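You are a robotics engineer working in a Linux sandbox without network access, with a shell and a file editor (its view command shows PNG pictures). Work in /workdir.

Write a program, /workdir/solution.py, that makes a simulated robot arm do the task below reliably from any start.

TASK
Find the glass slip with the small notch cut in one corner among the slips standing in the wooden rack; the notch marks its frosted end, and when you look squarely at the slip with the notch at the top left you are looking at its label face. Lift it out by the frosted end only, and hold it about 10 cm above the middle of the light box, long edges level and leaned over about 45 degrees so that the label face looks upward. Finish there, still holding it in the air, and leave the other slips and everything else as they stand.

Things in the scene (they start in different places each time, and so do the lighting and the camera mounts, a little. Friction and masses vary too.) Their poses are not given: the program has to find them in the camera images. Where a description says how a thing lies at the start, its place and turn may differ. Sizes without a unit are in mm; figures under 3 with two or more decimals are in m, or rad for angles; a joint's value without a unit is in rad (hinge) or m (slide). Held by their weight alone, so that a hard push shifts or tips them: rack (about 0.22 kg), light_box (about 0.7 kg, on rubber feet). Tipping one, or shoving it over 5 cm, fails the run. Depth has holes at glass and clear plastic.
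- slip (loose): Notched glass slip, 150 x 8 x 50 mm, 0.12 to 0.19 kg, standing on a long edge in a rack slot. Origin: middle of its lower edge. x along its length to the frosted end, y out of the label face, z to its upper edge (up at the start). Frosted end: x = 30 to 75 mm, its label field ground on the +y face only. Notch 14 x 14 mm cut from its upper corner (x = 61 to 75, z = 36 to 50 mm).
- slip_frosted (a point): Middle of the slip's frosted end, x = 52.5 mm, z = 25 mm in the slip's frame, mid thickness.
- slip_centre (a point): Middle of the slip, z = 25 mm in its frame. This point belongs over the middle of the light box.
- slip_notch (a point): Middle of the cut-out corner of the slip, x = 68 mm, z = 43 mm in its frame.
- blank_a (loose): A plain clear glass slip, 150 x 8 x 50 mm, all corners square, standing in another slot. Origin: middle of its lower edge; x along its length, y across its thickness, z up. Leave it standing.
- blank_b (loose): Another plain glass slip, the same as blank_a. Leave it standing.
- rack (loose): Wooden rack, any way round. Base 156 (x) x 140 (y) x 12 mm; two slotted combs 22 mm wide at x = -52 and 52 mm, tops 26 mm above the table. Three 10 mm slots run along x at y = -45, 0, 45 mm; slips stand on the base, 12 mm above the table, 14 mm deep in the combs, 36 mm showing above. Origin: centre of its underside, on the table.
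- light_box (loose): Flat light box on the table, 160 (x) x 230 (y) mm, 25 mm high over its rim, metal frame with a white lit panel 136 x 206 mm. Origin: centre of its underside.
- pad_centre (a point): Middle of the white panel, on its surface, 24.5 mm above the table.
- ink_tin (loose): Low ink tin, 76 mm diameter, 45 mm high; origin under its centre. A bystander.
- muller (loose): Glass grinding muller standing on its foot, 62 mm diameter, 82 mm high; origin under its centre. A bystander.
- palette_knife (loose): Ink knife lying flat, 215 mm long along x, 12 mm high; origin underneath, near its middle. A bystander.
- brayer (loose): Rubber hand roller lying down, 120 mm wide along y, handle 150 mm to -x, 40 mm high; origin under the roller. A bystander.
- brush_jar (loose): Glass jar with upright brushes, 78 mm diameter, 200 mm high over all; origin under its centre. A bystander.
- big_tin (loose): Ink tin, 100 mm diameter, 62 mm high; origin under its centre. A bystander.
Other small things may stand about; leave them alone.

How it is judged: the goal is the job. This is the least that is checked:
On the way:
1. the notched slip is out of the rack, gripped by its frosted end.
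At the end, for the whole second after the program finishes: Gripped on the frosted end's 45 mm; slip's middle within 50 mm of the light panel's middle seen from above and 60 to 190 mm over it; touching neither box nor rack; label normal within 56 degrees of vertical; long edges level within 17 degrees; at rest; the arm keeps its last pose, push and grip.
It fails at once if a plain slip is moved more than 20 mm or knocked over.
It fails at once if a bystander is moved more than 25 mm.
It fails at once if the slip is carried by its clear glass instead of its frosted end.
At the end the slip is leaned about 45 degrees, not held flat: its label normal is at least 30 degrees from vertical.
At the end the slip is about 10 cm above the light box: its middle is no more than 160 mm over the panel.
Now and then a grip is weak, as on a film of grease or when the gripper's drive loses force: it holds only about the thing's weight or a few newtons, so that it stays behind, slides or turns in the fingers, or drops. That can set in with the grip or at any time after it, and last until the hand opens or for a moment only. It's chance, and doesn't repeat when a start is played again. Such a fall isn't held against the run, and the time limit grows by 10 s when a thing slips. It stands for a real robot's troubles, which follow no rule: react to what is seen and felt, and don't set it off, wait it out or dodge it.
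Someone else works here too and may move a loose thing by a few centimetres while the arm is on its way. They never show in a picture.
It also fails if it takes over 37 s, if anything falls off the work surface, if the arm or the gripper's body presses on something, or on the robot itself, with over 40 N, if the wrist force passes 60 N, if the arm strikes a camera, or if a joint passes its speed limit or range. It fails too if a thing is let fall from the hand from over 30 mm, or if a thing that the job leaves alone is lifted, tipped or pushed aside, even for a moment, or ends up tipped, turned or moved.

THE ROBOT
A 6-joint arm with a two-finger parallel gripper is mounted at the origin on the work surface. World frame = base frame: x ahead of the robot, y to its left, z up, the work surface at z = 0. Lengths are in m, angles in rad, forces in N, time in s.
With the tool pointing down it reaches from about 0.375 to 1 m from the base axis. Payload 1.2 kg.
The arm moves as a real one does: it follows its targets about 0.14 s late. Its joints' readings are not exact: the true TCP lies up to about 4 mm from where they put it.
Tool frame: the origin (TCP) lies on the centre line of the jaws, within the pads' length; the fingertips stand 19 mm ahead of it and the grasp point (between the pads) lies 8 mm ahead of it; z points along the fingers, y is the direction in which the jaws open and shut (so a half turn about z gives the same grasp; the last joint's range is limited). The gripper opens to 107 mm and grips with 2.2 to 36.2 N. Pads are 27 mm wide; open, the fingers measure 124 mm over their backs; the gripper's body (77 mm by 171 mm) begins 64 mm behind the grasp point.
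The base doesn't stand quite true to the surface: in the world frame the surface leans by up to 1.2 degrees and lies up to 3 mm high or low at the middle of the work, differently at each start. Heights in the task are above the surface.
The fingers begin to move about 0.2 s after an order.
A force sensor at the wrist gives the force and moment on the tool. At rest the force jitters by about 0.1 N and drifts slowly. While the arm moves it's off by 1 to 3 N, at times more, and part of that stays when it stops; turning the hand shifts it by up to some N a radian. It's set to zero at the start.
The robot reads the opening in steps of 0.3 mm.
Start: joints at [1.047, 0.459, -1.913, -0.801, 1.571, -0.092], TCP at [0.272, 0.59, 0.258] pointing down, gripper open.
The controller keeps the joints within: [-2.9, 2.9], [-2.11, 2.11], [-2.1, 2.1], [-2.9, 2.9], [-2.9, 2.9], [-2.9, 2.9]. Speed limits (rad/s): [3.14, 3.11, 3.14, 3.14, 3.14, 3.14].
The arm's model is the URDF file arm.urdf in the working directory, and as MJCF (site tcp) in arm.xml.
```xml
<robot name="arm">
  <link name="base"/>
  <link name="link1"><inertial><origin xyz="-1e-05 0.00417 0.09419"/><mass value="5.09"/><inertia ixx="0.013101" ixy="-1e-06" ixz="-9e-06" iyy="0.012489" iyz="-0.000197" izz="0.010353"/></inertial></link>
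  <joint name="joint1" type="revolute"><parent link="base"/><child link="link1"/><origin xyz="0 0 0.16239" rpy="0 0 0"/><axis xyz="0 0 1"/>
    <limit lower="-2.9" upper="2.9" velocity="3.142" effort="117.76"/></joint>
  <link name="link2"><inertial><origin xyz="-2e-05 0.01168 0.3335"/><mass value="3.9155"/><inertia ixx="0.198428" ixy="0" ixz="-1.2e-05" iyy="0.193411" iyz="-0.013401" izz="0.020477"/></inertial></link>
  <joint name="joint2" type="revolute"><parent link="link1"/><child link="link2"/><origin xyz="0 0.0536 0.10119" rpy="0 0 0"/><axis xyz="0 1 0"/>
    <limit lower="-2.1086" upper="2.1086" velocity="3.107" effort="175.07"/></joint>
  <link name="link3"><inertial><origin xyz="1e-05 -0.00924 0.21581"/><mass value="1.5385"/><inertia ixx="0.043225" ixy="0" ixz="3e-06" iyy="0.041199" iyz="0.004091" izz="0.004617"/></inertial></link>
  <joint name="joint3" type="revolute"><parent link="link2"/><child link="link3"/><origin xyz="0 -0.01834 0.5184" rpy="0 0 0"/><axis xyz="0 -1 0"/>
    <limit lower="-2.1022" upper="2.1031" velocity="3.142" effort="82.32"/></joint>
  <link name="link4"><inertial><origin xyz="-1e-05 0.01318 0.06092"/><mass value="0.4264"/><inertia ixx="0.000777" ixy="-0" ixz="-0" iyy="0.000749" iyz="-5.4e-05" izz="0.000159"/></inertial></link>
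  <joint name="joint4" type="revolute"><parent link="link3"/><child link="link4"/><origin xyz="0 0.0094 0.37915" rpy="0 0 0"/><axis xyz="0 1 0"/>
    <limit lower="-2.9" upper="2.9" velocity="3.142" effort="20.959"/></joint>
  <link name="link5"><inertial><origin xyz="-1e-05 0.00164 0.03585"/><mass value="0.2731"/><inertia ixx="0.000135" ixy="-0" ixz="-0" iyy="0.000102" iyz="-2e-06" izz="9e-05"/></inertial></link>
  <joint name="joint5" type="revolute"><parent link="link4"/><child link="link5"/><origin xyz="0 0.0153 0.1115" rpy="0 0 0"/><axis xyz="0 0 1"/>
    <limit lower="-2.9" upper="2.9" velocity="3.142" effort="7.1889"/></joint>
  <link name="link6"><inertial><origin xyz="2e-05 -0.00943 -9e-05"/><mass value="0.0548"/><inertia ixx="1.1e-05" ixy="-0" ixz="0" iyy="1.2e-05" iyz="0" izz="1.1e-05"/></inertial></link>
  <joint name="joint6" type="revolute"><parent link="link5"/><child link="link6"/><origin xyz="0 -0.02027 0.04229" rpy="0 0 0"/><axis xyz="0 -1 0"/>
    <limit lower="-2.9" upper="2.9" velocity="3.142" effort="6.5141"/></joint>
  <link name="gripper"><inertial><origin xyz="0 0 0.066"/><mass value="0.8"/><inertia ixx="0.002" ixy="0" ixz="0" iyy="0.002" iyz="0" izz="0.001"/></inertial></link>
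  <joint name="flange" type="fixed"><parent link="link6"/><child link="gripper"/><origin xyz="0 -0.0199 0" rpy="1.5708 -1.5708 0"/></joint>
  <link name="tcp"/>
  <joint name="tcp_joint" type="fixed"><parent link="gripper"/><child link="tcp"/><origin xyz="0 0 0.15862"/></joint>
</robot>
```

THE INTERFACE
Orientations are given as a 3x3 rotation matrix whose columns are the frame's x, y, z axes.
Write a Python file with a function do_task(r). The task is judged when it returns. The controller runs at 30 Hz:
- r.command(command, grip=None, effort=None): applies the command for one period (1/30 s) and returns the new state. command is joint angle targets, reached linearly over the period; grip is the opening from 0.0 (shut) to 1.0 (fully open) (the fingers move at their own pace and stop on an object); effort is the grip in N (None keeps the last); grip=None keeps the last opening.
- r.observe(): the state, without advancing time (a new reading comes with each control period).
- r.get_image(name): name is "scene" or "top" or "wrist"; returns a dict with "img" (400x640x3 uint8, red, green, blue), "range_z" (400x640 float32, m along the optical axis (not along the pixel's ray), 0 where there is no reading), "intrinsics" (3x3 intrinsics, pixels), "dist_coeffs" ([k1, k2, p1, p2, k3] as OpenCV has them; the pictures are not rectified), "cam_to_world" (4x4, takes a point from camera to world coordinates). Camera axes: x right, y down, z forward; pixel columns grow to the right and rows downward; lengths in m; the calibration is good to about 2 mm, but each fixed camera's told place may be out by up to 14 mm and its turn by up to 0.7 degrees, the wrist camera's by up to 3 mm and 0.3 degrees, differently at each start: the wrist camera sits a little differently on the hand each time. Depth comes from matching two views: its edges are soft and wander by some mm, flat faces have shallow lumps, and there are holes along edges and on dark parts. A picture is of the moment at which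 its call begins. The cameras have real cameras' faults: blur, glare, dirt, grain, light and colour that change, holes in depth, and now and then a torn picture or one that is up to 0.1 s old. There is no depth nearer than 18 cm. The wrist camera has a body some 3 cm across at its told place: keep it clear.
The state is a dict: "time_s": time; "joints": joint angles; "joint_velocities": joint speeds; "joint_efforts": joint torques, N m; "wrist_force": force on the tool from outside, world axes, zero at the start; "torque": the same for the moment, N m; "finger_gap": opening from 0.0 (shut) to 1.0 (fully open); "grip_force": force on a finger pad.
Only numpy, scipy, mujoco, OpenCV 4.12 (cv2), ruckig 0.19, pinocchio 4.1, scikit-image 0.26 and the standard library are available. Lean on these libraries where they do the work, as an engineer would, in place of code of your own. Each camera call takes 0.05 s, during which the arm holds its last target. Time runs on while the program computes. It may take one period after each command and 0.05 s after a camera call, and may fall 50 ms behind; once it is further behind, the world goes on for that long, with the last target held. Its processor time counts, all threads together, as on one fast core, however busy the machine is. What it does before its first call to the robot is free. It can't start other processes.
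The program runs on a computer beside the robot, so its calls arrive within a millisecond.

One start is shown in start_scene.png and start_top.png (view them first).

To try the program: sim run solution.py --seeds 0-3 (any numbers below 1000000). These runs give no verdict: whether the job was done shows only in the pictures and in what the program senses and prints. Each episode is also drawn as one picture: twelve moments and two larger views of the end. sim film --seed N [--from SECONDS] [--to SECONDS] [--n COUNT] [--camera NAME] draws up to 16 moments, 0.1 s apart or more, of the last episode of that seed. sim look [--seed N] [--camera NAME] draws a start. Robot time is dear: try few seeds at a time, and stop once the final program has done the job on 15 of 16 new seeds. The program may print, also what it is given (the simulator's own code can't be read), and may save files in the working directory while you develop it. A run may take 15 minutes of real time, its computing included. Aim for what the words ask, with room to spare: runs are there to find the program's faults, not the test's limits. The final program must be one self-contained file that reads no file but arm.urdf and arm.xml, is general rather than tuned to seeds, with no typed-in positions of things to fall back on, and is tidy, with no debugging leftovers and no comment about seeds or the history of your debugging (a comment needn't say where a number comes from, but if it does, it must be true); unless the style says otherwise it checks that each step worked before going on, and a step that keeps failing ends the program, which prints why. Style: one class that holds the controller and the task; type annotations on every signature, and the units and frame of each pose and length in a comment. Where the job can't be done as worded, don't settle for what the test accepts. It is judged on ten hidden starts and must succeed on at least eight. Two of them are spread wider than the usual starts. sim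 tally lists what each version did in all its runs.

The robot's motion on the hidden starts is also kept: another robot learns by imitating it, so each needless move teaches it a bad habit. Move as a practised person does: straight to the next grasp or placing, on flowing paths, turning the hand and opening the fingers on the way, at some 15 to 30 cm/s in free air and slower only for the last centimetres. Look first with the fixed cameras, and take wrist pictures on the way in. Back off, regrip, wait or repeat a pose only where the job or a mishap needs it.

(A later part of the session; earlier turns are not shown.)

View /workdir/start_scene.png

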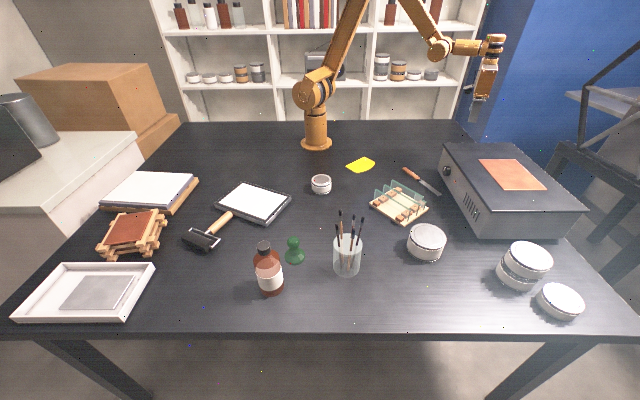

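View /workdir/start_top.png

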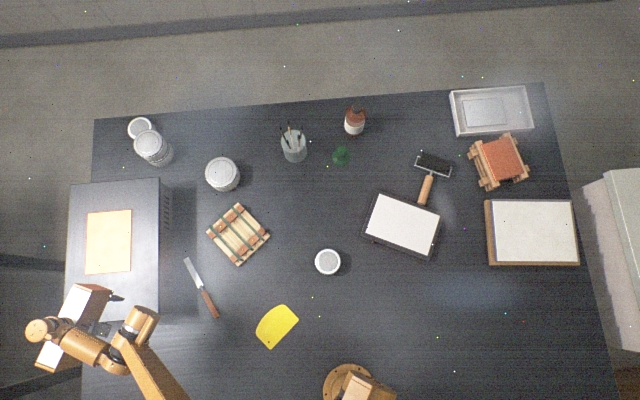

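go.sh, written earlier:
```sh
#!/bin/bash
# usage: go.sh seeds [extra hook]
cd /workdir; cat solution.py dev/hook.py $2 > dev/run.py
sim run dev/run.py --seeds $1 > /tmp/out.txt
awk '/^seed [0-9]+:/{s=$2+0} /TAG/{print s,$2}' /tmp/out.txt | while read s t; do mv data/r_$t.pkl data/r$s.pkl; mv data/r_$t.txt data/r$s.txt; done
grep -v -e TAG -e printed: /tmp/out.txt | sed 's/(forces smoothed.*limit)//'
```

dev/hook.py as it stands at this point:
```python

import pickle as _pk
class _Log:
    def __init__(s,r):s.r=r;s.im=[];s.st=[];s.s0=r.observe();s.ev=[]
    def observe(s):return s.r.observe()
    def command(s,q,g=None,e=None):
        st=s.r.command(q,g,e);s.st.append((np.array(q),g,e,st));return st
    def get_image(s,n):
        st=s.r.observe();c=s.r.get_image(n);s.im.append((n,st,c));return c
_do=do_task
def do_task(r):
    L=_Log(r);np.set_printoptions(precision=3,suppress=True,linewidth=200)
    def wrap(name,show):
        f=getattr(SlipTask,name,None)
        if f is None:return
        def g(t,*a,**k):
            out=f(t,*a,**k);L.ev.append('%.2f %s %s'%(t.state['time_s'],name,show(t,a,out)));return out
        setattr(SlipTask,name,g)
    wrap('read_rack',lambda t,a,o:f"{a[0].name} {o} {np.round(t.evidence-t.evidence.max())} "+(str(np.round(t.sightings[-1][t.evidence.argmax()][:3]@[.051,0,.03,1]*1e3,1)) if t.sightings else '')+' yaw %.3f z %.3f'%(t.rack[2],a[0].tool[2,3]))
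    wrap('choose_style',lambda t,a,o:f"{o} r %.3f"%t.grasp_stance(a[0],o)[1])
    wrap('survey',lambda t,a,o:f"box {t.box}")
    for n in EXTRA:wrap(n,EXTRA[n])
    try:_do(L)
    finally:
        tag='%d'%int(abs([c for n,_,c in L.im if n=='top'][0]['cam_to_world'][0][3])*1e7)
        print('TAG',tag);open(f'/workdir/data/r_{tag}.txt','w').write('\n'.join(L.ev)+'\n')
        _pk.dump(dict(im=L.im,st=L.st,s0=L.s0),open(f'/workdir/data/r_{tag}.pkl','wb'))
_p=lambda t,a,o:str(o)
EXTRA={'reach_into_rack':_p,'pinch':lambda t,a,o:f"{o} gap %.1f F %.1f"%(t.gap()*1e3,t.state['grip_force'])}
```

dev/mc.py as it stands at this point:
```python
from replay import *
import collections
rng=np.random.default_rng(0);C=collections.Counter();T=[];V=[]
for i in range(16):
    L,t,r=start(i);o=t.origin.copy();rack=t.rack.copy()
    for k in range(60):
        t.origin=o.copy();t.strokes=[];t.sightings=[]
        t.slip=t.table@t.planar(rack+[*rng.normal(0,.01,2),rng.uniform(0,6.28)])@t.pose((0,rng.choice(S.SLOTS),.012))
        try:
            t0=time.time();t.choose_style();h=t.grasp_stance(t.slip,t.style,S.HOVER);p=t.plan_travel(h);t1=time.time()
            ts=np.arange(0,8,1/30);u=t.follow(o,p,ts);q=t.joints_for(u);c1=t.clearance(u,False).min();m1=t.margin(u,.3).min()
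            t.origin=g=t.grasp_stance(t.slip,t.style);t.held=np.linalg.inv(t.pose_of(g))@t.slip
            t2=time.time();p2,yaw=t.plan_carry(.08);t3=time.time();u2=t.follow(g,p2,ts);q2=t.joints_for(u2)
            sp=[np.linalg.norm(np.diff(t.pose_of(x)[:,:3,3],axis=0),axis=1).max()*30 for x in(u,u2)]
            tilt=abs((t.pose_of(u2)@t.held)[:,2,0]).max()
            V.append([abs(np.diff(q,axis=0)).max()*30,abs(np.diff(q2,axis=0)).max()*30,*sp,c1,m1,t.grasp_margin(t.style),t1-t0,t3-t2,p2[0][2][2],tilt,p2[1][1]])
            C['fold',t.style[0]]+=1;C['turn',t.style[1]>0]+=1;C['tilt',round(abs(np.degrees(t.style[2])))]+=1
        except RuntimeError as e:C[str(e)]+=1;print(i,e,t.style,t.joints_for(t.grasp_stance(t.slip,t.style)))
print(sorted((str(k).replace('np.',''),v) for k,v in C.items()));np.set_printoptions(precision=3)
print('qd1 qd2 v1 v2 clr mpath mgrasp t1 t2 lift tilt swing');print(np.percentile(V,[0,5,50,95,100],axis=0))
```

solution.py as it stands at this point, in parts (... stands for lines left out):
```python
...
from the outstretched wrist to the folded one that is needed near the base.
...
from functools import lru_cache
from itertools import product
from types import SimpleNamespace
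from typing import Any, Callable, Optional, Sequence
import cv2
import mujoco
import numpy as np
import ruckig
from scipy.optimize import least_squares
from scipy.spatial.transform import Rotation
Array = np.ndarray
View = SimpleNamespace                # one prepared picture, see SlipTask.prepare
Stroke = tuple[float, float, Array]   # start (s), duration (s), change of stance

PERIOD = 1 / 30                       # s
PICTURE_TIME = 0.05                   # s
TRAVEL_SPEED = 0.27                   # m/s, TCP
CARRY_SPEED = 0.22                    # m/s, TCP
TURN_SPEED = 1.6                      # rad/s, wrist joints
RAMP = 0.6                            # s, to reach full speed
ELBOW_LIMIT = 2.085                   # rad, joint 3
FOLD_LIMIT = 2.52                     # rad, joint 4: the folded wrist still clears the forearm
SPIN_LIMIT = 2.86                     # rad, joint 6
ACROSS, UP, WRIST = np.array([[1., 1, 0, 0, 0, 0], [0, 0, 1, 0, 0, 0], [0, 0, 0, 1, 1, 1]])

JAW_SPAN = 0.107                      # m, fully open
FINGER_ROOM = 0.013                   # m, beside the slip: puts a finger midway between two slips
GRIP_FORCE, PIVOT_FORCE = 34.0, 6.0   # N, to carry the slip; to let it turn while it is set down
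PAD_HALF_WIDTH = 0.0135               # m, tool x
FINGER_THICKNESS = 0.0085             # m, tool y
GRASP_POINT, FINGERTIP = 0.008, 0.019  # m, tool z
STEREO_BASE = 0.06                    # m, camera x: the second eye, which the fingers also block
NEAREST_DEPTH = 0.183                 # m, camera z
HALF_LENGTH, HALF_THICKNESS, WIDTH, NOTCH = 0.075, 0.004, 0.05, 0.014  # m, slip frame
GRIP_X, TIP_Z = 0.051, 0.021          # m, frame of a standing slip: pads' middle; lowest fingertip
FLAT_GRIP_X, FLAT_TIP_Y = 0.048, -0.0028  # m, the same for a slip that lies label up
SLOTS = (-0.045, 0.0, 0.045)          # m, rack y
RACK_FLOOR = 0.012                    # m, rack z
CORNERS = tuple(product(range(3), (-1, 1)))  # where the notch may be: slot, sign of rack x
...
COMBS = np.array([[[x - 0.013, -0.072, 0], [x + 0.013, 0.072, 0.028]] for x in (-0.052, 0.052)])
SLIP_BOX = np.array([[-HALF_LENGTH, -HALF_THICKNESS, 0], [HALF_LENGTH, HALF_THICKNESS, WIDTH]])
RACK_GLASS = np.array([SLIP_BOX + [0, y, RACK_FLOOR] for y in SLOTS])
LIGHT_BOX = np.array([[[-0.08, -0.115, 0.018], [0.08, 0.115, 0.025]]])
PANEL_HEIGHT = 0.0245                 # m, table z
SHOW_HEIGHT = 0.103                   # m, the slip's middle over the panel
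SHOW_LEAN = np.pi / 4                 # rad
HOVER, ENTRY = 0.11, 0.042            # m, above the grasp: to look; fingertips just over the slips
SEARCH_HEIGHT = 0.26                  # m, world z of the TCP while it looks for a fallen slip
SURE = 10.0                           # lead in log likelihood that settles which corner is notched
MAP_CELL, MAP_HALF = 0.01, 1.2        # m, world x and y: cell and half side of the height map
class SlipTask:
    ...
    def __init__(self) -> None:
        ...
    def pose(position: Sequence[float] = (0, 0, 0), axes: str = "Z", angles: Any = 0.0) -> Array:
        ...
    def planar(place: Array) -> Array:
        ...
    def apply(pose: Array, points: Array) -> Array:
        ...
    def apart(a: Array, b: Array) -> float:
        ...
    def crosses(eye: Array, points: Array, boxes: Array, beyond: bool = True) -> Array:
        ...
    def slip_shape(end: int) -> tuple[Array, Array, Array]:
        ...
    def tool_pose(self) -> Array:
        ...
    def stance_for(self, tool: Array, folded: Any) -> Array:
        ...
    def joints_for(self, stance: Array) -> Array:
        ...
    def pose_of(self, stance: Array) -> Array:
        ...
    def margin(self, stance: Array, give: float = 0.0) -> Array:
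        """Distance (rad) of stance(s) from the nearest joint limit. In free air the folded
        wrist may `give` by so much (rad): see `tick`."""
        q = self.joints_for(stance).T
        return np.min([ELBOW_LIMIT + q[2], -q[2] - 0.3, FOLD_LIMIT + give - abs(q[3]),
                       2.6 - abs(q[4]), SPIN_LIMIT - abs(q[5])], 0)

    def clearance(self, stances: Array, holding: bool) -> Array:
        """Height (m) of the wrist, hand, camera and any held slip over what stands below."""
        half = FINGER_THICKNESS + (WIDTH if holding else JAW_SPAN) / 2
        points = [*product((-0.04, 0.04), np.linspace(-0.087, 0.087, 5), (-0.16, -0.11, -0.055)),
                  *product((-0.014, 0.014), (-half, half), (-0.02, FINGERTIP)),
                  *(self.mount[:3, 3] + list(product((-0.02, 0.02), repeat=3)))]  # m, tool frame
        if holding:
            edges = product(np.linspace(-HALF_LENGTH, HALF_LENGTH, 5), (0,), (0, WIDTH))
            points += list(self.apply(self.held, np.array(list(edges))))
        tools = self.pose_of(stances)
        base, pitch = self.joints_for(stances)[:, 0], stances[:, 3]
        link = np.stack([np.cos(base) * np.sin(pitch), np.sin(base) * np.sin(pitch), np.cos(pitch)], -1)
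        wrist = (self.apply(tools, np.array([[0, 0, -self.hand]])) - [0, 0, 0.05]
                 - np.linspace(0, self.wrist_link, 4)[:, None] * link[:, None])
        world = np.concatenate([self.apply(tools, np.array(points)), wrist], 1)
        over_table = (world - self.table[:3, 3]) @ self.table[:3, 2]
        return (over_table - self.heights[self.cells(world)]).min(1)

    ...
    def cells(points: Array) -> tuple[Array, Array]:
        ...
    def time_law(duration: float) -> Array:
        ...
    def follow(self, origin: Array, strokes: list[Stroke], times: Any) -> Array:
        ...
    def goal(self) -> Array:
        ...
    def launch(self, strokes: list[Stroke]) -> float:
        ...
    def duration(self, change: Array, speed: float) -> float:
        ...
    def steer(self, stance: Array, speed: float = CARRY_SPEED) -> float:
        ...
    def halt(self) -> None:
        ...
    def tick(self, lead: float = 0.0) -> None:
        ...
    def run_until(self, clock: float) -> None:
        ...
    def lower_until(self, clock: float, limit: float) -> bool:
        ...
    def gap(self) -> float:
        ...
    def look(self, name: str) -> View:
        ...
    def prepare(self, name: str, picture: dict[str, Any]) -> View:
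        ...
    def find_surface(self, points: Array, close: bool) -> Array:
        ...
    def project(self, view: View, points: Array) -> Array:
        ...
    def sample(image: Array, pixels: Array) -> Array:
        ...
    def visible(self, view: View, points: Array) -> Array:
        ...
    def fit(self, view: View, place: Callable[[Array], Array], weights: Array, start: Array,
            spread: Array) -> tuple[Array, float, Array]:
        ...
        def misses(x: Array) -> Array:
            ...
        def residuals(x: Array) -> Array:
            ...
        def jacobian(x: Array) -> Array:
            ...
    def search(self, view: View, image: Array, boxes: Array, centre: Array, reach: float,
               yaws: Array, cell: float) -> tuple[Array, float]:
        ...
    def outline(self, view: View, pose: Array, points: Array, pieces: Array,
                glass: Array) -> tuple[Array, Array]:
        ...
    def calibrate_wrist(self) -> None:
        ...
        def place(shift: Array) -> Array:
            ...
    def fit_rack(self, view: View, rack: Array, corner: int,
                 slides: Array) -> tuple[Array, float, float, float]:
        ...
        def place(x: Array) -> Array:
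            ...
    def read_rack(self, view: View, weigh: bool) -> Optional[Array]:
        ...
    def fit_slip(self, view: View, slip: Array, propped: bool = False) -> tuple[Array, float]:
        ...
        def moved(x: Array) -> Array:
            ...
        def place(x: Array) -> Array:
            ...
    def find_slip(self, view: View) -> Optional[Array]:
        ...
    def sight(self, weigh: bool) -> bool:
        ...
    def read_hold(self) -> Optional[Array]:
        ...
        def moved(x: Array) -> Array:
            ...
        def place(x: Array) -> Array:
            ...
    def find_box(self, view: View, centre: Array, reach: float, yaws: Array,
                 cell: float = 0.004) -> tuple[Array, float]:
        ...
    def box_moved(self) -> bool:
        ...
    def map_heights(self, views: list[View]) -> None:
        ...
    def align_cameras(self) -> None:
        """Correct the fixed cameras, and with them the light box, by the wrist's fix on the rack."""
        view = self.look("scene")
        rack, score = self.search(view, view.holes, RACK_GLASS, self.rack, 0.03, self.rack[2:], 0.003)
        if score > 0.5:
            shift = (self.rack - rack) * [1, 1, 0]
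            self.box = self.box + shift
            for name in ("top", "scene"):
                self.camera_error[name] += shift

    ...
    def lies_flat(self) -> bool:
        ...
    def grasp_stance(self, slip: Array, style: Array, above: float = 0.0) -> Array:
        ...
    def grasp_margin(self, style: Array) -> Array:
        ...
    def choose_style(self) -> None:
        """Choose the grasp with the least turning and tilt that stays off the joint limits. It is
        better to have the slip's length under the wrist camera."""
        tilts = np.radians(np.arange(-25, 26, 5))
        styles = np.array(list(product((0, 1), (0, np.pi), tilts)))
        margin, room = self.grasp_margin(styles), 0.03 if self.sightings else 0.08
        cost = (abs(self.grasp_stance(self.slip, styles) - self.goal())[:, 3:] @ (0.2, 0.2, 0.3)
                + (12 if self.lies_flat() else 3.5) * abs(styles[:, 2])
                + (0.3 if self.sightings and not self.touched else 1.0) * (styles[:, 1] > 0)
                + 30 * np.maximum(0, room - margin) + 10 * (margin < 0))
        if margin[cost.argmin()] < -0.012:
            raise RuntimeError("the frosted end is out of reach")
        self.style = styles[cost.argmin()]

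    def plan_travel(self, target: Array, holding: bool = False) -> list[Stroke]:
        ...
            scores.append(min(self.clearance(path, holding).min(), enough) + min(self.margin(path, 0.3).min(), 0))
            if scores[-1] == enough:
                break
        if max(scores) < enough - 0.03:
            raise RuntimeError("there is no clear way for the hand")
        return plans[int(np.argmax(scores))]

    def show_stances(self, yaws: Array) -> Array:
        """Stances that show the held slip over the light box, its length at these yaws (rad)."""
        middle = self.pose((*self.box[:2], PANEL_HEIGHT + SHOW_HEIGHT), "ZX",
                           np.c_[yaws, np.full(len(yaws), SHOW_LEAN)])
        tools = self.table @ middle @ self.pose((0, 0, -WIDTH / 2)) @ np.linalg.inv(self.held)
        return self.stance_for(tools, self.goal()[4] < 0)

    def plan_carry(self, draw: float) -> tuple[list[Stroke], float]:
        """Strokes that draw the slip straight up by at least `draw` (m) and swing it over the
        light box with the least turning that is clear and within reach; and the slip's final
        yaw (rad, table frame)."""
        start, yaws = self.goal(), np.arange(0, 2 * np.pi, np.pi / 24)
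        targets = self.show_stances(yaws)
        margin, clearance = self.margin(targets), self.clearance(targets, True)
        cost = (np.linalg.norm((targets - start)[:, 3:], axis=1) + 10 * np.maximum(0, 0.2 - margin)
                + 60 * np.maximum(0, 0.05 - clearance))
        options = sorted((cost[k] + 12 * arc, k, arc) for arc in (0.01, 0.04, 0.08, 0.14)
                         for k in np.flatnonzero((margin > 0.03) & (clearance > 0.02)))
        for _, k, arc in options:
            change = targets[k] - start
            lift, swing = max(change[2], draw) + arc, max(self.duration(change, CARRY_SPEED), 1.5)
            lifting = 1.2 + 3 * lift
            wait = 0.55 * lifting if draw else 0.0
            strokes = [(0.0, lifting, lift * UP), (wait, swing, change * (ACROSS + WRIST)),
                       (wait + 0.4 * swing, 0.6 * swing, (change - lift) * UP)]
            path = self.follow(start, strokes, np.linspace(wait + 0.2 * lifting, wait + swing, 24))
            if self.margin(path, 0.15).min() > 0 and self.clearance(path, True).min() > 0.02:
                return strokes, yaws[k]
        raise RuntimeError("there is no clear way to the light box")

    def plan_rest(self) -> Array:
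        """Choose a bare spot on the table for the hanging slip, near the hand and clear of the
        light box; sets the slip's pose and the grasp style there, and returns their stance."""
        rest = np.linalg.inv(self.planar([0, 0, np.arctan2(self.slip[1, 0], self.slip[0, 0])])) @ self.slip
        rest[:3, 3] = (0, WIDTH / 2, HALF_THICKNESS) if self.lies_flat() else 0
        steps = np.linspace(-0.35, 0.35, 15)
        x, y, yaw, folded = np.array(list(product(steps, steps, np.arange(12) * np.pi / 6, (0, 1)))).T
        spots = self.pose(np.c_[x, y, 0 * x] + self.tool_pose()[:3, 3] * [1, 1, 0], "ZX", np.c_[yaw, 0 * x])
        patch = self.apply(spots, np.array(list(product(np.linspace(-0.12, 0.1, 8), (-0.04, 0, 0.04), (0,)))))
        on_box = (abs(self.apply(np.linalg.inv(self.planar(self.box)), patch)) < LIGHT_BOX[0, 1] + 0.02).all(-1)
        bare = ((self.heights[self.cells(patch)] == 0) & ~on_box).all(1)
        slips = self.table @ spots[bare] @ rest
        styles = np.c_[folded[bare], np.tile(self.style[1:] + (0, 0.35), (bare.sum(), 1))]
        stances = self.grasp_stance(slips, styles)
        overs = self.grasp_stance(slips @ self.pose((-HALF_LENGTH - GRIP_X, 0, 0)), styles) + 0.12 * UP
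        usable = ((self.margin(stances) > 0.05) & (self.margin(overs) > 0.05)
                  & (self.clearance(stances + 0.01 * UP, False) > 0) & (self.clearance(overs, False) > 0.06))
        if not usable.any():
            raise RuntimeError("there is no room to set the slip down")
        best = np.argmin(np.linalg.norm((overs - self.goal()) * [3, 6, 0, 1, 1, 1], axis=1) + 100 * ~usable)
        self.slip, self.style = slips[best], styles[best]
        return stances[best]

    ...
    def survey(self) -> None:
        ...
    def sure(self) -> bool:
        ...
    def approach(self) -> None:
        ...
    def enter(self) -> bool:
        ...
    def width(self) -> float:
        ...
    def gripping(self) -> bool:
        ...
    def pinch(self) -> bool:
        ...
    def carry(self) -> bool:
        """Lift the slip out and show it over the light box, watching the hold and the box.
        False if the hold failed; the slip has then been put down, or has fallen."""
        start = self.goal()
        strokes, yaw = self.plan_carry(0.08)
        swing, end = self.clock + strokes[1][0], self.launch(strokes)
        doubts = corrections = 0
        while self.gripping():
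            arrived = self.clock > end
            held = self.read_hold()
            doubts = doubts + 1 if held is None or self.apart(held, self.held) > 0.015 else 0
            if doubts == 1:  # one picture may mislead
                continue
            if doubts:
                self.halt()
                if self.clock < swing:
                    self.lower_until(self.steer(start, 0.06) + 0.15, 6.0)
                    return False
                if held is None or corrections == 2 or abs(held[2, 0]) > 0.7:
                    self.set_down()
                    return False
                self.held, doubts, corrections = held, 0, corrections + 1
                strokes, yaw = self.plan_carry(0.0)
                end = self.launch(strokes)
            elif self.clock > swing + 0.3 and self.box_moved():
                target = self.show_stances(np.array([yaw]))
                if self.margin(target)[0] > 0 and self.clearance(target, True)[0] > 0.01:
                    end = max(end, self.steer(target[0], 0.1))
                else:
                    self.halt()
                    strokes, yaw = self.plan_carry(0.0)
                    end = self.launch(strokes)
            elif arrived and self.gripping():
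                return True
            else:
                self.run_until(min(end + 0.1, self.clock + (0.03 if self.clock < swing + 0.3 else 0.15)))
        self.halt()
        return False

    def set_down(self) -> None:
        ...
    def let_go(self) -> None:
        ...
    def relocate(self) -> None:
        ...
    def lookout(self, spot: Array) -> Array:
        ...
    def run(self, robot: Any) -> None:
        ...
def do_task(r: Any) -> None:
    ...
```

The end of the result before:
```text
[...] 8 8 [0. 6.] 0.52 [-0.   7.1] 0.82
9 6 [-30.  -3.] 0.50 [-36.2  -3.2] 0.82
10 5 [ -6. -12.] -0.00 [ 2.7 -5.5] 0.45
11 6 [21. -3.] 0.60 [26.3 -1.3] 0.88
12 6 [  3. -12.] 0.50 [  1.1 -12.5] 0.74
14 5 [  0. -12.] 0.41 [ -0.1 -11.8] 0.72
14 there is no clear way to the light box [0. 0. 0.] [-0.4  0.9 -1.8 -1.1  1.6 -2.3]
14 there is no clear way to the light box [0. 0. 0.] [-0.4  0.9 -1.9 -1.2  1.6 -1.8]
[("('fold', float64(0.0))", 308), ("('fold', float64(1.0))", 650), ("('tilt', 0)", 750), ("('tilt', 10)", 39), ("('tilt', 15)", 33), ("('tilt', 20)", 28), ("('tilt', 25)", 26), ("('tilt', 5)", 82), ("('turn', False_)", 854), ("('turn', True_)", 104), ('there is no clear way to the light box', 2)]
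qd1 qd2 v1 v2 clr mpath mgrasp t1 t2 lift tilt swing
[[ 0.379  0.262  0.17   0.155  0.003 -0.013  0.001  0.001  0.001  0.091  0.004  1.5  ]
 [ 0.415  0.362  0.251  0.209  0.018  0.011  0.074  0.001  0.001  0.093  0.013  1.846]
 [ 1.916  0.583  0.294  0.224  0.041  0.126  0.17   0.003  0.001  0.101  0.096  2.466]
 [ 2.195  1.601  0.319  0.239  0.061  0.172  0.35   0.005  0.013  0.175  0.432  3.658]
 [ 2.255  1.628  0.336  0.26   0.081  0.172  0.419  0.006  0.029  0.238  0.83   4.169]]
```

```bash
cd /workdir; python - <<'E'
exec(open('dev/ed.py').read())
rep('''        rack, score = self.search(view, view.holes, RACK_GLASS, self.rack, 0.03, self.rack[2:], 0.003)
        if score > 0.5:
            shift = (self.rack - rack) * [1, 1, 0]
''','''        rack, score = self.search(view, view.holes, RACK_GLASS, self.rack, 0.045, self.rack[2:], 0.003)
        found, _, _, share = self.fit_rack(view, rack, self.corner, self.slides)
        if score > 0.15 and share > 0.45:
            shift = (self.rack - found[:3]) * [1, 1, 0]
''')
rep("TURN_SPEED = 1.6 ","TURN_SPEED = 1.5 ")
rep('''    def clearance(self, stances: Array, holding: bool) -> Array:
        """Height (m) of the wrist, hand, camera and any held slip over what stands below."""
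        half = FINGER_THICKNESS + (WIDTH if holding else JAW_SPAN) / 2
''','''    def clearance(self, stances: Array, holding: bool = False, fingers: bool = True) -> Array:
        """Height (m) of the wrist, hand, camera and any held slip over what stands below."""
        half = FINGER_THICKNESS + (self.width() if holding else JAW_SPAN) / 2
''')
rep('''                  *product((-0.014, 0.014), (-half, half), (-0.02, FINGERTIP)),
''','')
rep('''        if holding:
            edges''','''        if fingers:
            points += product((-PAD_HALF_WIDTH, PAD_HALF_WIDTH), (-half, half), (-0.02, FINGERTIP))
        if holding:
            edges''')
rep('''        cost = (abs(self.grasp_stance(self.slip, styles) - self.goal())[:, 3:] @ (0.2, 0.2, 0.3)
''','''        stances = self.grasp_stance(self.slip, styles)
        cost = (abs(stances - self.goal())[:, 3:] @ (0.2, 0.2, 0.3)
                + 100 * np.clip(0.005 - self.clearance(stances, fingers=False), 0, 0.04)
''')
rep("(self.clearance(stances + 0.01 * UP, False) > 0) & (self.clearance(overs, False) > 0.06)","(self.clearance(stances, fingers=False) > 0.01) & (self.clearance(overs) > 0.06)")
rep('''    def show_stances(self, yaws: Array) -> Array:
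        """Stances that show the held slip over the light box, its length at these yaws (rad)."""
''','''    def show_stances(self, ways: Array) -> Array:
        """Stances that show the held slip over the light box. A way is: wrist folded (0 or 1),
        yaw of the slip's length (rad, table frame)."""
        folded, yaws = ways.T
''')
rep('''        return self.stance_for(tools, self.goal()[4] < 0)

    def plan_carry(self, draw: float) -> tuple[list[Stroke], float]:''','''        return self.stance_for(tools, folded)

    def plan_carry(self, draw: float) -> tuple[list[Stroke], Array]:''')
rep('''and the slip's final
        yaw (rad, table frame)."""
        start, yaws = self.goal(), np.arange(0, 2 * np.pi, np.pi / 24)
        targets = self.show_stances(yaws)''','''and the way it is shown."""
        start, ways = self.goal(), np.array(list(product((0, 1), np.arange(48) * np.pi / 24)))
        targets = self.show_stances(ways)''')
rep("(0.01, 0.04, 0.08, 0.14)","(0.01, 0.04, 0.08, 0.14, 0.2)")
rep("return strokes, yaws[k]","return strokes, ways[k]")
s=s.replace("strokes, yaw = self.plan","strokes, way = self.plan");rep("self.show_stances(np.array([yaw]))","self.show_stances(way[None])")
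save()
E
sed -i "s/            C\['fold'/            cg=t.clearance(g[None],fingers=False)[0];C['tight',i]+=int(cg<.005);C['tightpath',i]+=int(c1<.015)\n&/; s/for k,v in C.items())/for k,v in C.items() if v)/" dev/mc.py
python - <<'E'
h=open('/workdir/dev/hook.py').read()
a=h.index("    wrap('read_rack'");b=h.index("    wrap('survey'")
h=h[:a]+'''    wrap('read_rack',lambda t,a,o:f"{a[0].name} n={len(t.sightings)} {np.round(t.evidence-t.evidence.max())} "+(str(np.round(o[:3]@[.051,0,.03,1]*1e3,1)) if o is not None else 'None')+' yaw %.3f z %.3f'%(t.rack[2],t.tool_pose()[2,3]))
    wrap('choose_style',lambda t,a,o:f"{t.style} r %.3f"%t.grasp_stance(t.slip,t.style)[1])
'''+h[b:]
h=h[:h.index("EXTRA={")]+'''EXTRA={'approach':_p,'enter':_p,'carry':_p,'set_down':_p,'let_go':_p,'relocate':_p,'lower_until':lambda t,a,o:f"{o} {t.tool_pose()[:3,3]}",'halt':_p,'plan_rest':lambda t,a,o:f"{t.slip[:3,3]} {t.style}",
 'find_slip':lambda t,a,o:None if o is None else f"{o[:3,3]} up {o[2,:3]}",'box_moved':lambda t,a,o:f"{o} {t.box}",'align_cameras':lambda t,a,o:t.camera_error['top'],
 'read_hold':lambda t,a,o:('None' if o is None else '=' if o is t.held else '%.0f'%(t.apart(o,t.held)*1e3))+' gap %.1f F %.1f'%(t.gap()*1e3,t.state['grip_force']),
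 'pinch':lambda t,a,o:f"{o} gap %.1f F %.1f"%(t.gap()*1e3,t.state['grip_force'])}
'''
open('/workdir/dev/hook.py','w').write(h)
E
export OMP_NUM_THREADS=1 OPENBLAS_NUM_THREADS=1; python dev/mc.py && { dev/go.sh 9,10,11,13,15 | grep -v drawn; cat data/r13.txt; for i in 9 10 11 15; do echo == $i; grep -v -e read_hold -e 'moved False' -e read_rack data/r$i.txt; done; }
```

```text
[("('fold', float64(0.0))", 310), ("('fold', float64(1.0))", 650), ("('tightpath', 13)", 4), ("('tightpath', 15)", 14), ("('tilt', 0)", 747), ("('tilt', 10)", 41), ("('tilt', 15)", 34), ("('tilt', 20)", 28), ("('tilt', 25)", 27), ("('tilt', 5)", 83), ("('turn', False_)", 856), ("('turn', True_)", 104)]
qd1 qd2 v1 v2 clr mpath mgrasp t1 t2 lift tilt swing
[[ 0.379  0.262  0.16   0.145  0.003 -0.013  0.001  0.002  0.001  0.091  0.004  1.5  ]
 [ 0.415  0.362  0.251  0.206  0.018  0.015  0.074  0.002  0.002  0.093  0.013  1.846]
 [ 1.886  0.583  0.294  0.224  0.042  0.138  0.172  0.003  0.002  0.101  0.096  2.483]
 [ 2.094  1.503  0.319  0.24   0.063  0.172  0.351  0.006  0.014  0.174  0.431  3.672]
 [ 2.177  1.989  0.336  0.279  0.081  0.172  0.419  0.009  0.036  0.28   0.997  4.169]]
seed 9: stopped at 10.17 s: the program stopped with an error, or used up its computing time (10.17 s)
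  peaks : {'wrist_N': 2.24, 'joint_speed': 0.6}; upsets: ['light_box was moved 22 mm at 8.9 s']
    Traceback (most recent call last):
      File "/workdir/dev/run.py", line 1070, in do_task
        _pk.dump(dict(im=L.im,st=L.st,s0=L.s0),open(f'/workdir/data/r_{tag}.pkl','wb'))
        ~~~~~~~~^^^^^^^^^^^^^^^^^^^^^^^^^^^^^^^^^^^^^^^^^^^^^^^^^^^^^^^^^^^^^^^^^^^^^^^
    OSError: [Errno 27] File too large
    Holding the slip over the light box.
seed 10: stopped at 27.16 s: the program stopped with an error, or used up its computing time (27.16 s, 0.36 s of it while the program computed)
  peaks : {'wrist_N': 40.11, 'joint_speed': 0.63}
    Traceback (most recent call last):
      File "/workdir/dev/run.py", line 1070, in do_task
        _pk.dump(dict(im=L.im,st=L.st,s0=L.s0),open(f'/workdir/data/r_{tag}.pkl','wb'))
        ~~~~~~~~^^^^^^^^^^^^^^^^^^^^^^^^^^^^^^^^^^^^^^^^^^^^^^^^^^^^^^^^^^^^^^^^^^^^^^^
    OSError: [Errno 27] File too large
    Try 1: the slip slid in the fingers.
    Try 2: the slip slid in the fingers.
    Try 3: the slip slid in the fingers.
    Try 4: the slip slid in the fingers.
    Stopped: the slip slid in the fingers, after four tries.
seed 11: stopped at 11.73 s: the program stopped with an error, or used up its computing time (11.73 s)
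  peaks : {'wrist_N': 2.0, 'joint_speed': 0.59}
    Traceback (most recent call last):
      File "/workdir/dev/run.py", line 1070, in do_task
        _pk.dump(dict(im=L.im,st=L.st,s0=L.s0),open(f'/workdir/data/r_{tag}.pkl','wb'))
        ~~~~~~~~^^^^^^^^^^^^^^^^^^^^^^^^^^^^^^^^^^^^^^^^^^^^^^^^^^^^^^^^^^^^^^^^^^^^^^^
    OSError: [Errno 27] File too large
    Holding the slip over the light box.
seed 13: stopped at 10.25 s: the program stopped with an error, or used up its computing time (10.25 s)
  peaks : {'wrist_N': 2.32, 'joint_speed': 0.54}; upsets: ['light_box was moved 32 mm at 2.1 s']
    Traceback (most recent call last):
      File "/workdir/dev/run.py", line 1070, in do_task
        _pk.dump(dict(im=L.im,st=L.st,s0=L.s0),open(f'/workdir/data/r_{tag}.pkl','wb'))
        ~~~~~~~~^^^^^^^^^^^^^^^^^^^^^^^^^^^^^^^^^^^^^^^^^^^^^^^^^^^^^^^^^^^^^^^^^^^^^^^
    OSError: [Errno 27] File too large
    Holding the slip over the light box.
seed 15: stopped at 9.65 s: the program stopped with an error, or used up its computing time (9.65 s)
  peaks : {'wrist_N': 2.06, 'joint_speed': 0.65}
    Traceback (most recent call last):
      File "/workdir/dev/run.py", line 1070, in do_task
        _pk.dump(dict(im=L.im,st=L.st,s0=L.s0),open(f'/workdir/data/r_{tag}.pkl','wb'))
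        ~~~~~~~~^^^^^^^^^^^^^^^^^^^^^^^^^^^^^^^^^^^^^^^^^^^^^^^^^^^^^^^^^^^^^^^^^^^^^^^
    OSError: [Errno 27] File too large
    Holding the slip over the light box.
5 run
0.23 read_rack top n=0 [-3. -5. -1.  0. -4. -4.] [623.8 -11.1  44.4] yaw 1.636 z 0.257
0.42 read_rack scene n=0 [-14. -13.   0.  -7. -15. -15.] [ 631.4 -110.9   43.6] yaw 1.624 z 0.257
0.42 survey box [0.528 0.248 0.   ]
0.42 choose_style [0.    0.    0.175] r 0.641
3.40 read_rack wrist n=0 [-14. -13.   0.  -7. -15. -15.] None yaw 1.624 z 0.220
3.58 read_rack wrist n=0 [-14. -13.   0.  -7. -15. -15.] None yaw 1.624 z 0.209
3.80 read_rack wrist n=0 [-15. -15.   0. -19. -15. -27.] [ 616.6 -121.5   37.9] yaw 1.635 z 0.196
3.95 read_rack wrist n=1 [-18. -23.   0. -31. -27. -39.] [ 617.3 -121.3   38.3] yaw 1.636 z 0.186
4.10 read_rack wrist n=2 [-30. -35.   0. -43. -39. -51.] [ 617.6 -121.6   38.5] yaw 1.636 z 0.176
4.13 approach None
4.20 read_rack wrist n=3 [-30. -35.   0. -43. -39. -51.] [ 617.7 -121.9   38.7] yaw 1.635 z 0.169
4.32 read_rack wrist n=4 [-30. -35.   0. -43. -39. -51.] [ 617.8 -121.6   38.7] yaw 1.635 z 0.163
4.43 read_rack wrist n=5 [-30. -35.   0. -43. -39. -51.] [ 617.9 -122.1   38.7] yaw 1.634 z 0.159
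4.55 read_rack wrist n=6 [-30. -35.   0. -43. -39. -51.] [ 617.8 -121.2   38.8] yaw 1.635 z 0.154
4.67 read_rack wrist n=7 [-30. -35.   0. -43. -39. -51.] [ 617.6 -121.2   38.7] yaw 1.634 z 0.144
4.78 read_rack wrist n=8 [-30. -35.   0. -43. -39. -51.] [ 617.2 -114.5   38.7] yaw 1.635 z 0.130
4.90 read_rack wrist n=9 [-30. -35.   0. -43. -39. -51.] [ 617.3 -115.8   38.7] yaw 1.635 z 0.116
5.02 read_rack wrist n=10 [-30. -35.   0. -43. -39. -51.] [ 617.3 -117.3   38.5] yaw 1.636 z 0.103
5.90 lower_until False [ 0.617 -0.117  0.051]
5.90 enter True
5.93 align_cameras [-0.015 -0.011  0.   ]
6.28 pinch True gap 7.8 F 33.9
6.32 read_hold 1 gap 7.8 F 33.9
6.43 read_hold 2 gap 7.8 F 33.9
6.55 read_hold 3 gap 7.8 F 33.9
6.67 read_hold 2 gap 7.8 F 33.9
6.78 read_hold 2 gap 7.8 F 33.9
6.90 read_hold 2 gap 7.8 F 33.9
7.02 read_hold 3 gap 7.8 F 33.9
7.13 read_hold 3 gap 7.8 F 33.9
7.25 read_hold 3 gap 7.8 F 33.9
7.37 read_hold 2 gap 7.8 F 33.9
7.48 read_hold 1 gap 7.8 F 33.9
7.65 box_moved True [ 0.497  0.217 -0.08 ]
7.68 read_hold 1 gap 7.8 F 33.9
7.85 box_moved False [ 0.497  0.217 -0.08 ]
8.05 read_hold = gap 7.8 F 33.9
8.22 box_moved False [ 0.497  0.217 -0.08 ]
8.42 read_hold 2 gap 7.8 F 33.9
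8.58 box_moved False [ 0.497  0.217 -0.08 ]
8.78 read_hold 3 gap 7.8 F 33.9
8.95 box_moved False [ 0.497  0.217 -0.08 ]
9.15 read_hold 4 gap 7.8 F 33.9
9.32 box_moved False [ 0.497  0.217 -0.08 ]
9.52 read_hold 3 gap 7.8 F 33.9
9.68 box_moved False [ 0.497  0.217 -0.08 ]
9.88 read_hold 2 gap 7.8 F 33.9
10.05 box_moved False [ 0.497  0.217 -0.08 ]
10.08 read_hold 0 gap 7.8 F 33.9
10.25 box_moved False [ 0.497  0.217 -0.08 ]
10.25 carry True
== 9
0.42 survey box [ 0.604 -0.224  0.262]
0.42 choose_style [ 1.     0.    -0.087] r 0.600
4.37 approach None
6.13 lower_until False [0.562 0.143 0.05 ]
6.13 enter True
6.17 align_cameras [-0.049 -0.     0.   ]
6.52 pinch True gap 7.8 F 34.0
9.23 box_moved True [ 0.539 -0.232  0.262]
10.17 carry True
== 10
0.47 survey box [0.508 0.108 2.618]
0.47 choose_style [1. 0. 0.] r 0.502
4.05 approach None
5.82 lower_until False [ 0.494 -0.105  0.051]
5.82 enter True
5.85 align_cameras [0. 0. 0.]
6.20 pinch True gap 7.8 F 34.0
6.78 halt None
7.70 lower_until True [ 0.494 -0.104  0.08 ]
7.70 carry False
8.87 let_go None
9.53 find_slip [ 0.432 -0.133  0.025] up [ 0.004 -0.019  1.   ]
9.53 relocate None
9.53 choose_style [1. 0. 0.] r 0.448
12.59 approach None
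14.36 lower_until False [ 0.411 -0.178  0.065]
14.36 enter True
14.76 pinch True gap 7.8 F 33.9
14.88 halt None
15.39 lower_until False [ 0.411 -0.179  0.065]
15.39 carry False
16.66 let_go None
17.29 find_slip [ 0.435 -0.128  0.024] up [ 0.004 -0.019  1.   ]
17.29 relocate None
17.29 choose_style [1. 0. 0.] r 0.449
17.84 approach None
19.61 lower_until False [ 0.414 -0.174  0.065]
19.61 enter True
20.01 pinch True gap 7.8 F 33.9
20.12 halt None
20.64 lower_until False [ 0.414 -0.174  0.065]
20.64 carry False
21.91 let_go None
22.54 find_slip [ 0.436 -0.128  0.024] up [ 0.004 -0.019  1.   ]
22.54 relocate None
22.54 choose_style [1. 0. 0.] r 0.449
23.09 approach None
24.86 lower_until False [ 0.414 -0.176  0.065]
24.86 enter True
25.26 pinch True gap 7.8 F 33.9
25.38 halt None
25.89 lower_until False [ 0.414 -0.176  0.065]
25.89 carry False
27.16 let_go None
== 11
0.42 survey box [ 0.54  -0.268  2.518]
0.42 choose_style [1. 0. 0.] r 0.492
4.35 approach None
6.12 lower_until False [0.372 0.352 0.044]
6.12 enter True
6.15 align_cameras [ 0.026 -0.001  0.   ]
6.50 pinch True gap 7.8 F 34.0
11.73 carry True
== 15
0.42 survey box [0.464 0.168 0.1  ]
0.42 choose_style [1. 0. 0.] r 0.585
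4.15 approach None
5.92 lower_until False [ 0.574 -0.129  0.045]
5.92 enter True
5.95 align_cameras [ 0.002 -0.002  0.   ]
6.30 pinch True gap 7.8 F 34.0
9.65 carry True
```

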